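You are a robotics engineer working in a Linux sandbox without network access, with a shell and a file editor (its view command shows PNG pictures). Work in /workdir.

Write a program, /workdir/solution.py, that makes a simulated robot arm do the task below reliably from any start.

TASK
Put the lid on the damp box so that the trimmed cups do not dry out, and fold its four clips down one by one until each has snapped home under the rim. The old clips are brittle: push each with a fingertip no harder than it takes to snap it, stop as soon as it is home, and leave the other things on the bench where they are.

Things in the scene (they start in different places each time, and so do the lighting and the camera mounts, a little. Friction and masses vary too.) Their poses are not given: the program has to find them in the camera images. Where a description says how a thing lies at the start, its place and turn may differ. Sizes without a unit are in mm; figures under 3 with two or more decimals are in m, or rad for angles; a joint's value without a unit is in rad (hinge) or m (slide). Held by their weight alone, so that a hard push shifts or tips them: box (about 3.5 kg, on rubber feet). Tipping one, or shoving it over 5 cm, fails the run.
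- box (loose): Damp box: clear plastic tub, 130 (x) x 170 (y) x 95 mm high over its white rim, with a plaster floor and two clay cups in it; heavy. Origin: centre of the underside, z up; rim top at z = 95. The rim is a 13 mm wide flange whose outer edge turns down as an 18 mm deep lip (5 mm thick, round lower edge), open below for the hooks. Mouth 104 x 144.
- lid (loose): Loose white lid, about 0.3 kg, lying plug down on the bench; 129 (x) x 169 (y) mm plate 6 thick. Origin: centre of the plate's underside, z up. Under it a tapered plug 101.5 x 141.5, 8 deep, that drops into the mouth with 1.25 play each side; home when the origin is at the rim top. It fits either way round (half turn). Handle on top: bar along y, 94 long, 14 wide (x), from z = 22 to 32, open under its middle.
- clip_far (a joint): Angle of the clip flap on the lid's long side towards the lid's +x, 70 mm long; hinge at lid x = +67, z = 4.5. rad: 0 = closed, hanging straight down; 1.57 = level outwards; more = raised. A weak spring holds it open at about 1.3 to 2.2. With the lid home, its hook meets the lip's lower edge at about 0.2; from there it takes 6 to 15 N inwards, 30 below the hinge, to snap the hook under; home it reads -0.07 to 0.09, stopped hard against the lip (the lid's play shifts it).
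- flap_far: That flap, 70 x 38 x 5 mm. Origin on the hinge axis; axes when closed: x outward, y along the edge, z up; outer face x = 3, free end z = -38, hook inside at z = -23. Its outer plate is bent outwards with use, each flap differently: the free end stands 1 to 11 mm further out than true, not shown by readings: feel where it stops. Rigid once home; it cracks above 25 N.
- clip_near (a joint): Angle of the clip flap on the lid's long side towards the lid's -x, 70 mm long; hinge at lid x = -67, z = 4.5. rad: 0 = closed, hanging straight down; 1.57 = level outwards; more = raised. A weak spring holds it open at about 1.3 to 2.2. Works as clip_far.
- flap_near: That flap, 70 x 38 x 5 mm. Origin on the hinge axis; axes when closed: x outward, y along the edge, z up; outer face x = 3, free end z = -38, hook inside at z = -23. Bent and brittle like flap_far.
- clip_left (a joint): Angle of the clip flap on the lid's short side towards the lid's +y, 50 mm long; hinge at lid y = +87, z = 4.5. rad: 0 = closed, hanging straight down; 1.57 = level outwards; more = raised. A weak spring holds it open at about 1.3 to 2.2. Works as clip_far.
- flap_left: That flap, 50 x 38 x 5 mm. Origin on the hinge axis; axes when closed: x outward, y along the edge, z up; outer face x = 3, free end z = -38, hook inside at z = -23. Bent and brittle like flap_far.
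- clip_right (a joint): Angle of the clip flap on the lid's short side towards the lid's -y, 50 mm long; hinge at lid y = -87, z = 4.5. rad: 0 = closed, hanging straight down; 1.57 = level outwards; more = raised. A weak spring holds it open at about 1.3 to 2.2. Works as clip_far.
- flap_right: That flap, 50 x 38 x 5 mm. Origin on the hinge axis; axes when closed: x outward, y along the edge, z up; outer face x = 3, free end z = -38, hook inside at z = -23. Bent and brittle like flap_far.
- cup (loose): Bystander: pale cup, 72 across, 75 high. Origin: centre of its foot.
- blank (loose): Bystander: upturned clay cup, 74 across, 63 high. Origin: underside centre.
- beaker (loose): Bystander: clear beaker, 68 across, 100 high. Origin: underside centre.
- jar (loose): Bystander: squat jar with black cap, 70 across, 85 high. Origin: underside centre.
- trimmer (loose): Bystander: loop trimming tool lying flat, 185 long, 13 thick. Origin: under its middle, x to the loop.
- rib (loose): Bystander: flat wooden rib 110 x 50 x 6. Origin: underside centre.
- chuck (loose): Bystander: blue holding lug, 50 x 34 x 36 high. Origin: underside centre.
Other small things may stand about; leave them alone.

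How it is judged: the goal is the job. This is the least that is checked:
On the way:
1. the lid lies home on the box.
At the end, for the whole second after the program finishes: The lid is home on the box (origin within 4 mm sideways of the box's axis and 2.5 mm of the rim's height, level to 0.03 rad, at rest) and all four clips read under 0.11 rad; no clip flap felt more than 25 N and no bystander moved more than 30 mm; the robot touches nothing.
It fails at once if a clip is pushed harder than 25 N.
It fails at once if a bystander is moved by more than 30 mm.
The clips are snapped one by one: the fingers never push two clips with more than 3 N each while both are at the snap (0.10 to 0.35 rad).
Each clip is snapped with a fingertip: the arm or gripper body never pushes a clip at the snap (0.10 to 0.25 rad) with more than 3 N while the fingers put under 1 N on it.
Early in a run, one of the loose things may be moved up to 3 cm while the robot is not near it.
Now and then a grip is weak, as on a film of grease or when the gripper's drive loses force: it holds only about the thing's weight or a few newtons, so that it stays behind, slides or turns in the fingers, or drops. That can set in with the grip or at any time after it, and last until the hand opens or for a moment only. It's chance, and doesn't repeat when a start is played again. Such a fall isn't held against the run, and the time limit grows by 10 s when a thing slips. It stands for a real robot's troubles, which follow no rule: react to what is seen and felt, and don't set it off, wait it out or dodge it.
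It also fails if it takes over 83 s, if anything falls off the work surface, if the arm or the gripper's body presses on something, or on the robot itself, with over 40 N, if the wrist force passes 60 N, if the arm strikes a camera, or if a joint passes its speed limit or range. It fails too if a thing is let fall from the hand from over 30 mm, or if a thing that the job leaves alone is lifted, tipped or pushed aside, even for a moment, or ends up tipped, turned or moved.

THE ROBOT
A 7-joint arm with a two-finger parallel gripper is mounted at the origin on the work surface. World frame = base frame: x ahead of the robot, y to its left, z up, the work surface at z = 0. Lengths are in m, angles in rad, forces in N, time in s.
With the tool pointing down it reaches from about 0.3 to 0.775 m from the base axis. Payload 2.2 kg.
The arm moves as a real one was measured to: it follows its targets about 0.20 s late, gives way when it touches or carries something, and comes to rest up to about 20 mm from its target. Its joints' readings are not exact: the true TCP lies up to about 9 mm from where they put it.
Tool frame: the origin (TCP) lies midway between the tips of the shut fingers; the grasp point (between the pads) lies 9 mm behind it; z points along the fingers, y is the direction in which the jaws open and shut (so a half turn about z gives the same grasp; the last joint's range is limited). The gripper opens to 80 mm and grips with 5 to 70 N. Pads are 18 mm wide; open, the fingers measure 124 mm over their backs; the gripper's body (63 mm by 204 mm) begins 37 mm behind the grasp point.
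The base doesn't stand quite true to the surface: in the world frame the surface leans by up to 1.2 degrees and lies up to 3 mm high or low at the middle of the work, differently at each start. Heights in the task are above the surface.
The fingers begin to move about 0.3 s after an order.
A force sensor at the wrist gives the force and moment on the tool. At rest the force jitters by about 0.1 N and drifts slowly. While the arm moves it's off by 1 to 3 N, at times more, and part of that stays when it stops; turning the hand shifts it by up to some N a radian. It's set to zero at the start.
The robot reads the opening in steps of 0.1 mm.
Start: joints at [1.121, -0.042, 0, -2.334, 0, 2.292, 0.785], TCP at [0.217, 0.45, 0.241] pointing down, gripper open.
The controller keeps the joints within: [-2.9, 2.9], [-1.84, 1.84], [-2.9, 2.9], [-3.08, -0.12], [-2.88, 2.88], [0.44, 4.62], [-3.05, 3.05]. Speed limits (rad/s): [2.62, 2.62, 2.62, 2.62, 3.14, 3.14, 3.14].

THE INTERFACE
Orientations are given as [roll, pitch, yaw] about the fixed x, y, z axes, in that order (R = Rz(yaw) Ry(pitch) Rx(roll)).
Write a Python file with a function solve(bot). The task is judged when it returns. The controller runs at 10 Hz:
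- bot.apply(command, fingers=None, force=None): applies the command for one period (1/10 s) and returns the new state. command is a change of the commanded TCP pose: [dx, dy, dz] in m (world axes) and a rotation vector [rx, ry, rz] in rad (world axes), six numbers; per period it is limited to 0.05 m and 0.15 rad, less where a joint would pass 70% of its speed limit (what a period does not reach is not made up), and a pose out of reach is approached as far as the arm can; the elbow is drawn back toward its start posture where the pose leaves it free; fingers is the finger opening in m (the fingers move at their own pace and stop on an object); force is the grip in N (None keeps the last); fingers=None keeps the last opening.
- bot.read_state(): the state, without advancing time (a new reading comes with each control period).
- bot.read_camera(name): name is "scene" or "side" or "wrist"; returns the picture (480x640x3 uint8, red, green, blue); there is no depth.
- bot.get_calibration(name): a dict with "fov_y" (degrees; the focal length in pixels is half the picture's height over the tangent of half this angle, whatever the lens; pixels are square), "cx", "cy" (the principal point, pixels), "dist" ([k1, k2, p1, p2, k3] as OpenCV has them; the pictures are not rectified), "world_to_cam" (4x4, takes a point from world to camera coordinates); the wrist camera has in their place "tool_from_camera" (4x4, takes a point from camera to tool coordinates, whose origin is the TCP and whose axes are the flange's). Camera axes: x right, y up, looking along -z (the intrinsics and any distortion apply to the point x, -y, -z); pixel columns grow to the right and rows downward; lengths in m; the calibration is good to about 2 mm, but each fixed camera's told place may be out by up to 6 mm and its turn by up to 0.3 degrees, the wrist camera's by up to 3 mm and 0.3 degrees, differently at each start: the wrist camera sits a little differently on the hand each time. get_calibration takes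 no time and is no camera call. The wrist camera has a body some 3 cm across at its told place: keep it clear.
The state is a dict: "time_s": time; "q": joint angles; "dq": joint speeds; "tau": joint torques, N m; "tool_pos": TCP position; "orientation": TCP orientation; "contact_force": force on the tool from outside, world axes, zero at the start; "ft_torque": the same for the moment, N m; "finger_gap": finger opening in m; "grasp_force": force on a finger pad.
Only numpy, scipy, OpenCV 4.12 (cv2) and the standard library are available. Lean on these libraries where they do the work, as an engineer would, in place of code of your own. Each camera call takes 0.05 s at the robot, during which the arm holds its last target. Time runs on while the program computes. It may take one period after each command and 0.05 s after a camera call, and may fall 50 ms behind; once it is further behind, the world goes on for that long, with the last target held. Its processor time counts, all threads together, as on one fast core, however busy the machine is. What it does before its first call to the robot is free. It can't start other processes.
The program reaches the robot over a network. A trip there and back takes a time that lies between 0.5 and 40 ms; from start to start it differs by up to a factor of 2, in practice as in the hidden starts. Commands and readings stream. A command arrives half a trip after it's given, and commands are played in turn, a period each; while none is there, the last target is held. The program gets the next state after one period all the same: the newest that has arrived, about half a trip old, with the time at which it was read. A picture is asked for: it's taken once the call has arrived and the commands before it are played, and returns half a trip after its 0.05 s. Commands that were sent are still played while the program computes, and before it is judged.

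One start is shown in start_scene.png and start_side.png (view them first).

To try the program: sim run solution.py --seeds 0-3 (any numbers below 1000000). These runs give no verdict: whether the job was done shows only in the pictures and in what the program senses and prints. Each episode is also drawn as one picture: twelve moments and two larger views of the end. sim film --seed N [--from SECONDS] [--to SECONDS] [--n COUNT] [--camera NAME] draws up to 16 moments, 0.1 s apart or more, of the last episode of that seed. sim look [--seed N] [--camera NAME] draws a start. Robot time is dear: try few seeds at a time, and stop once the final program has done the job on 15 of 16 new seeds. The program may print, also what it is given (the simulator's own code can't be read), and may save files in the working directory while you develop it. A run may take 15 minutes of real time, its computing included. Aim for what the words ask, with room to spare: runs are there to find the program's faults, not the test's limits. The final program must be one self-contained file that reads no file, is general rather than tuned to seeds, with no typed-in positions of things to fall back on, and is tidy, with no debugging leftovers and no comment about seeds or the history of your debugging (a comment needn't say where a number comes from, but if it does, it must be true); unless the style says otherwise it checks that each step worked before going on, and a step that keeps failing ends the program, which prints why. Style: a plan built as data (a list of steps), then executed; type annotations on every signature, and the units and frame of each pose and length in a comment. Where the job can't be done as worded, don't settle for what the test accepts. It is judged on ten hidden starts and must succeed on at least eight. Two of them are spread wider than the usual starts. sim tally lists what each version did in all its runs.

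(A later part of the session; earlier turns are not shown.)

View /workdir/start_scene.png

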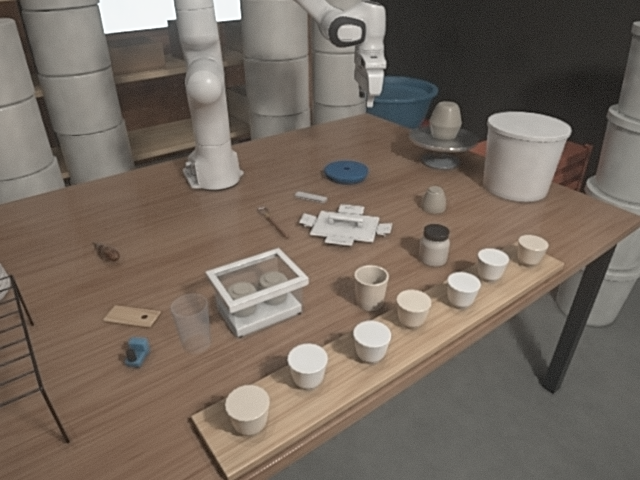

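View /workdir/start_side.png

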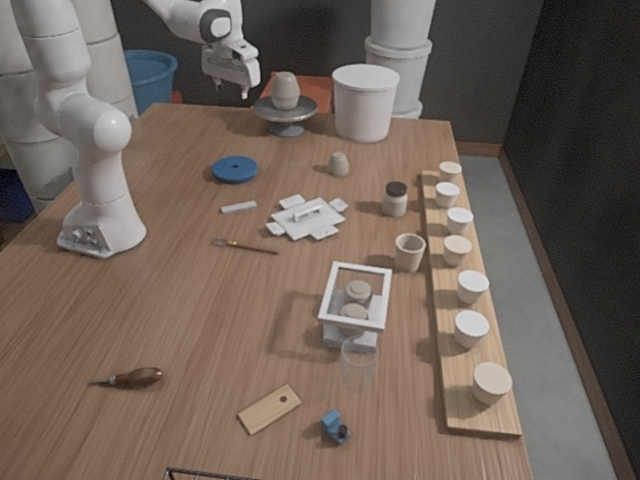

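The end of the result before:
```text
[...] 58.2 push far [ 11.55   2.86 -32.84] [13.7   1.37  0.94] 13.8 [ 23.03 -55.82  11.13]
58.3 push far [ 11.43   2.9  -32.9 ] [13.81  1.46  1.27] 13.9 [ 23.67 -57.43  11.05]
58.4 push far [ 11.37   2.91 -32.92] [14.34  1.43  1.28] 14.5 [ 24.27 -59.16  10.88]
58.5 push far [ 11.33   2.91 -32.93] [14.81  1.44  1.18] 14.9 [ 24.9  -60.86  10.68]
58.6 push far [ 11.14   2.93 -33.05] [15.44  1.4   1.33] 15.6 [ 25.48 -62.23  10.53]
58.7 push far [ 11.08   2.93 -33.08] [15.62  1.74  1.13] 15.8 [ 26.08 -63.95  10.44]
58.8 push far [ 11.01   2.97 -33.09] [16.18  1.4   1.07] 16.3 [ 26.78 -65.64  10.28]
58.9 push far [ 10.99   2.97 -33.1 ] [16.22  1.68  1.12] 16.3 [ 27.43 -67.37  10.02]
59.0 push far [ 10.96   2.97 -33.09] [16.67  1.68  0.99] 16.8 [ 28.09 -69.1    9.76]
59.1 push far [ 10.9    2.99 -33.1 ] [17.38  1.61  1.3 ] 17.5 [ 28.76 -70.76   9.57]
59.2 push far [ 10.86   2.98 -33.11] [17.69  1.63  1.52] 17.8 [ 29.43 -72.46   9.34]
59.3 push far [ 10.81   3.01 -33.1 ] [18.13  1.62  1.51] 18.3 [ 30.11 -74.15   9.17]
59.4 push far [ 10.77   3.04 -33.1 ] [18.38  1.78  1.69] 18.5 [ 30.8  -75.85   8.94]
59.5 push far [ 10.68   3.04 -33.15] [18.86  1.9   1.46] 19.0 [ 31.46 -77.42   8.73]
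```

View /workdir/pics/m.png

View /workdir/pics/film_16_0.png

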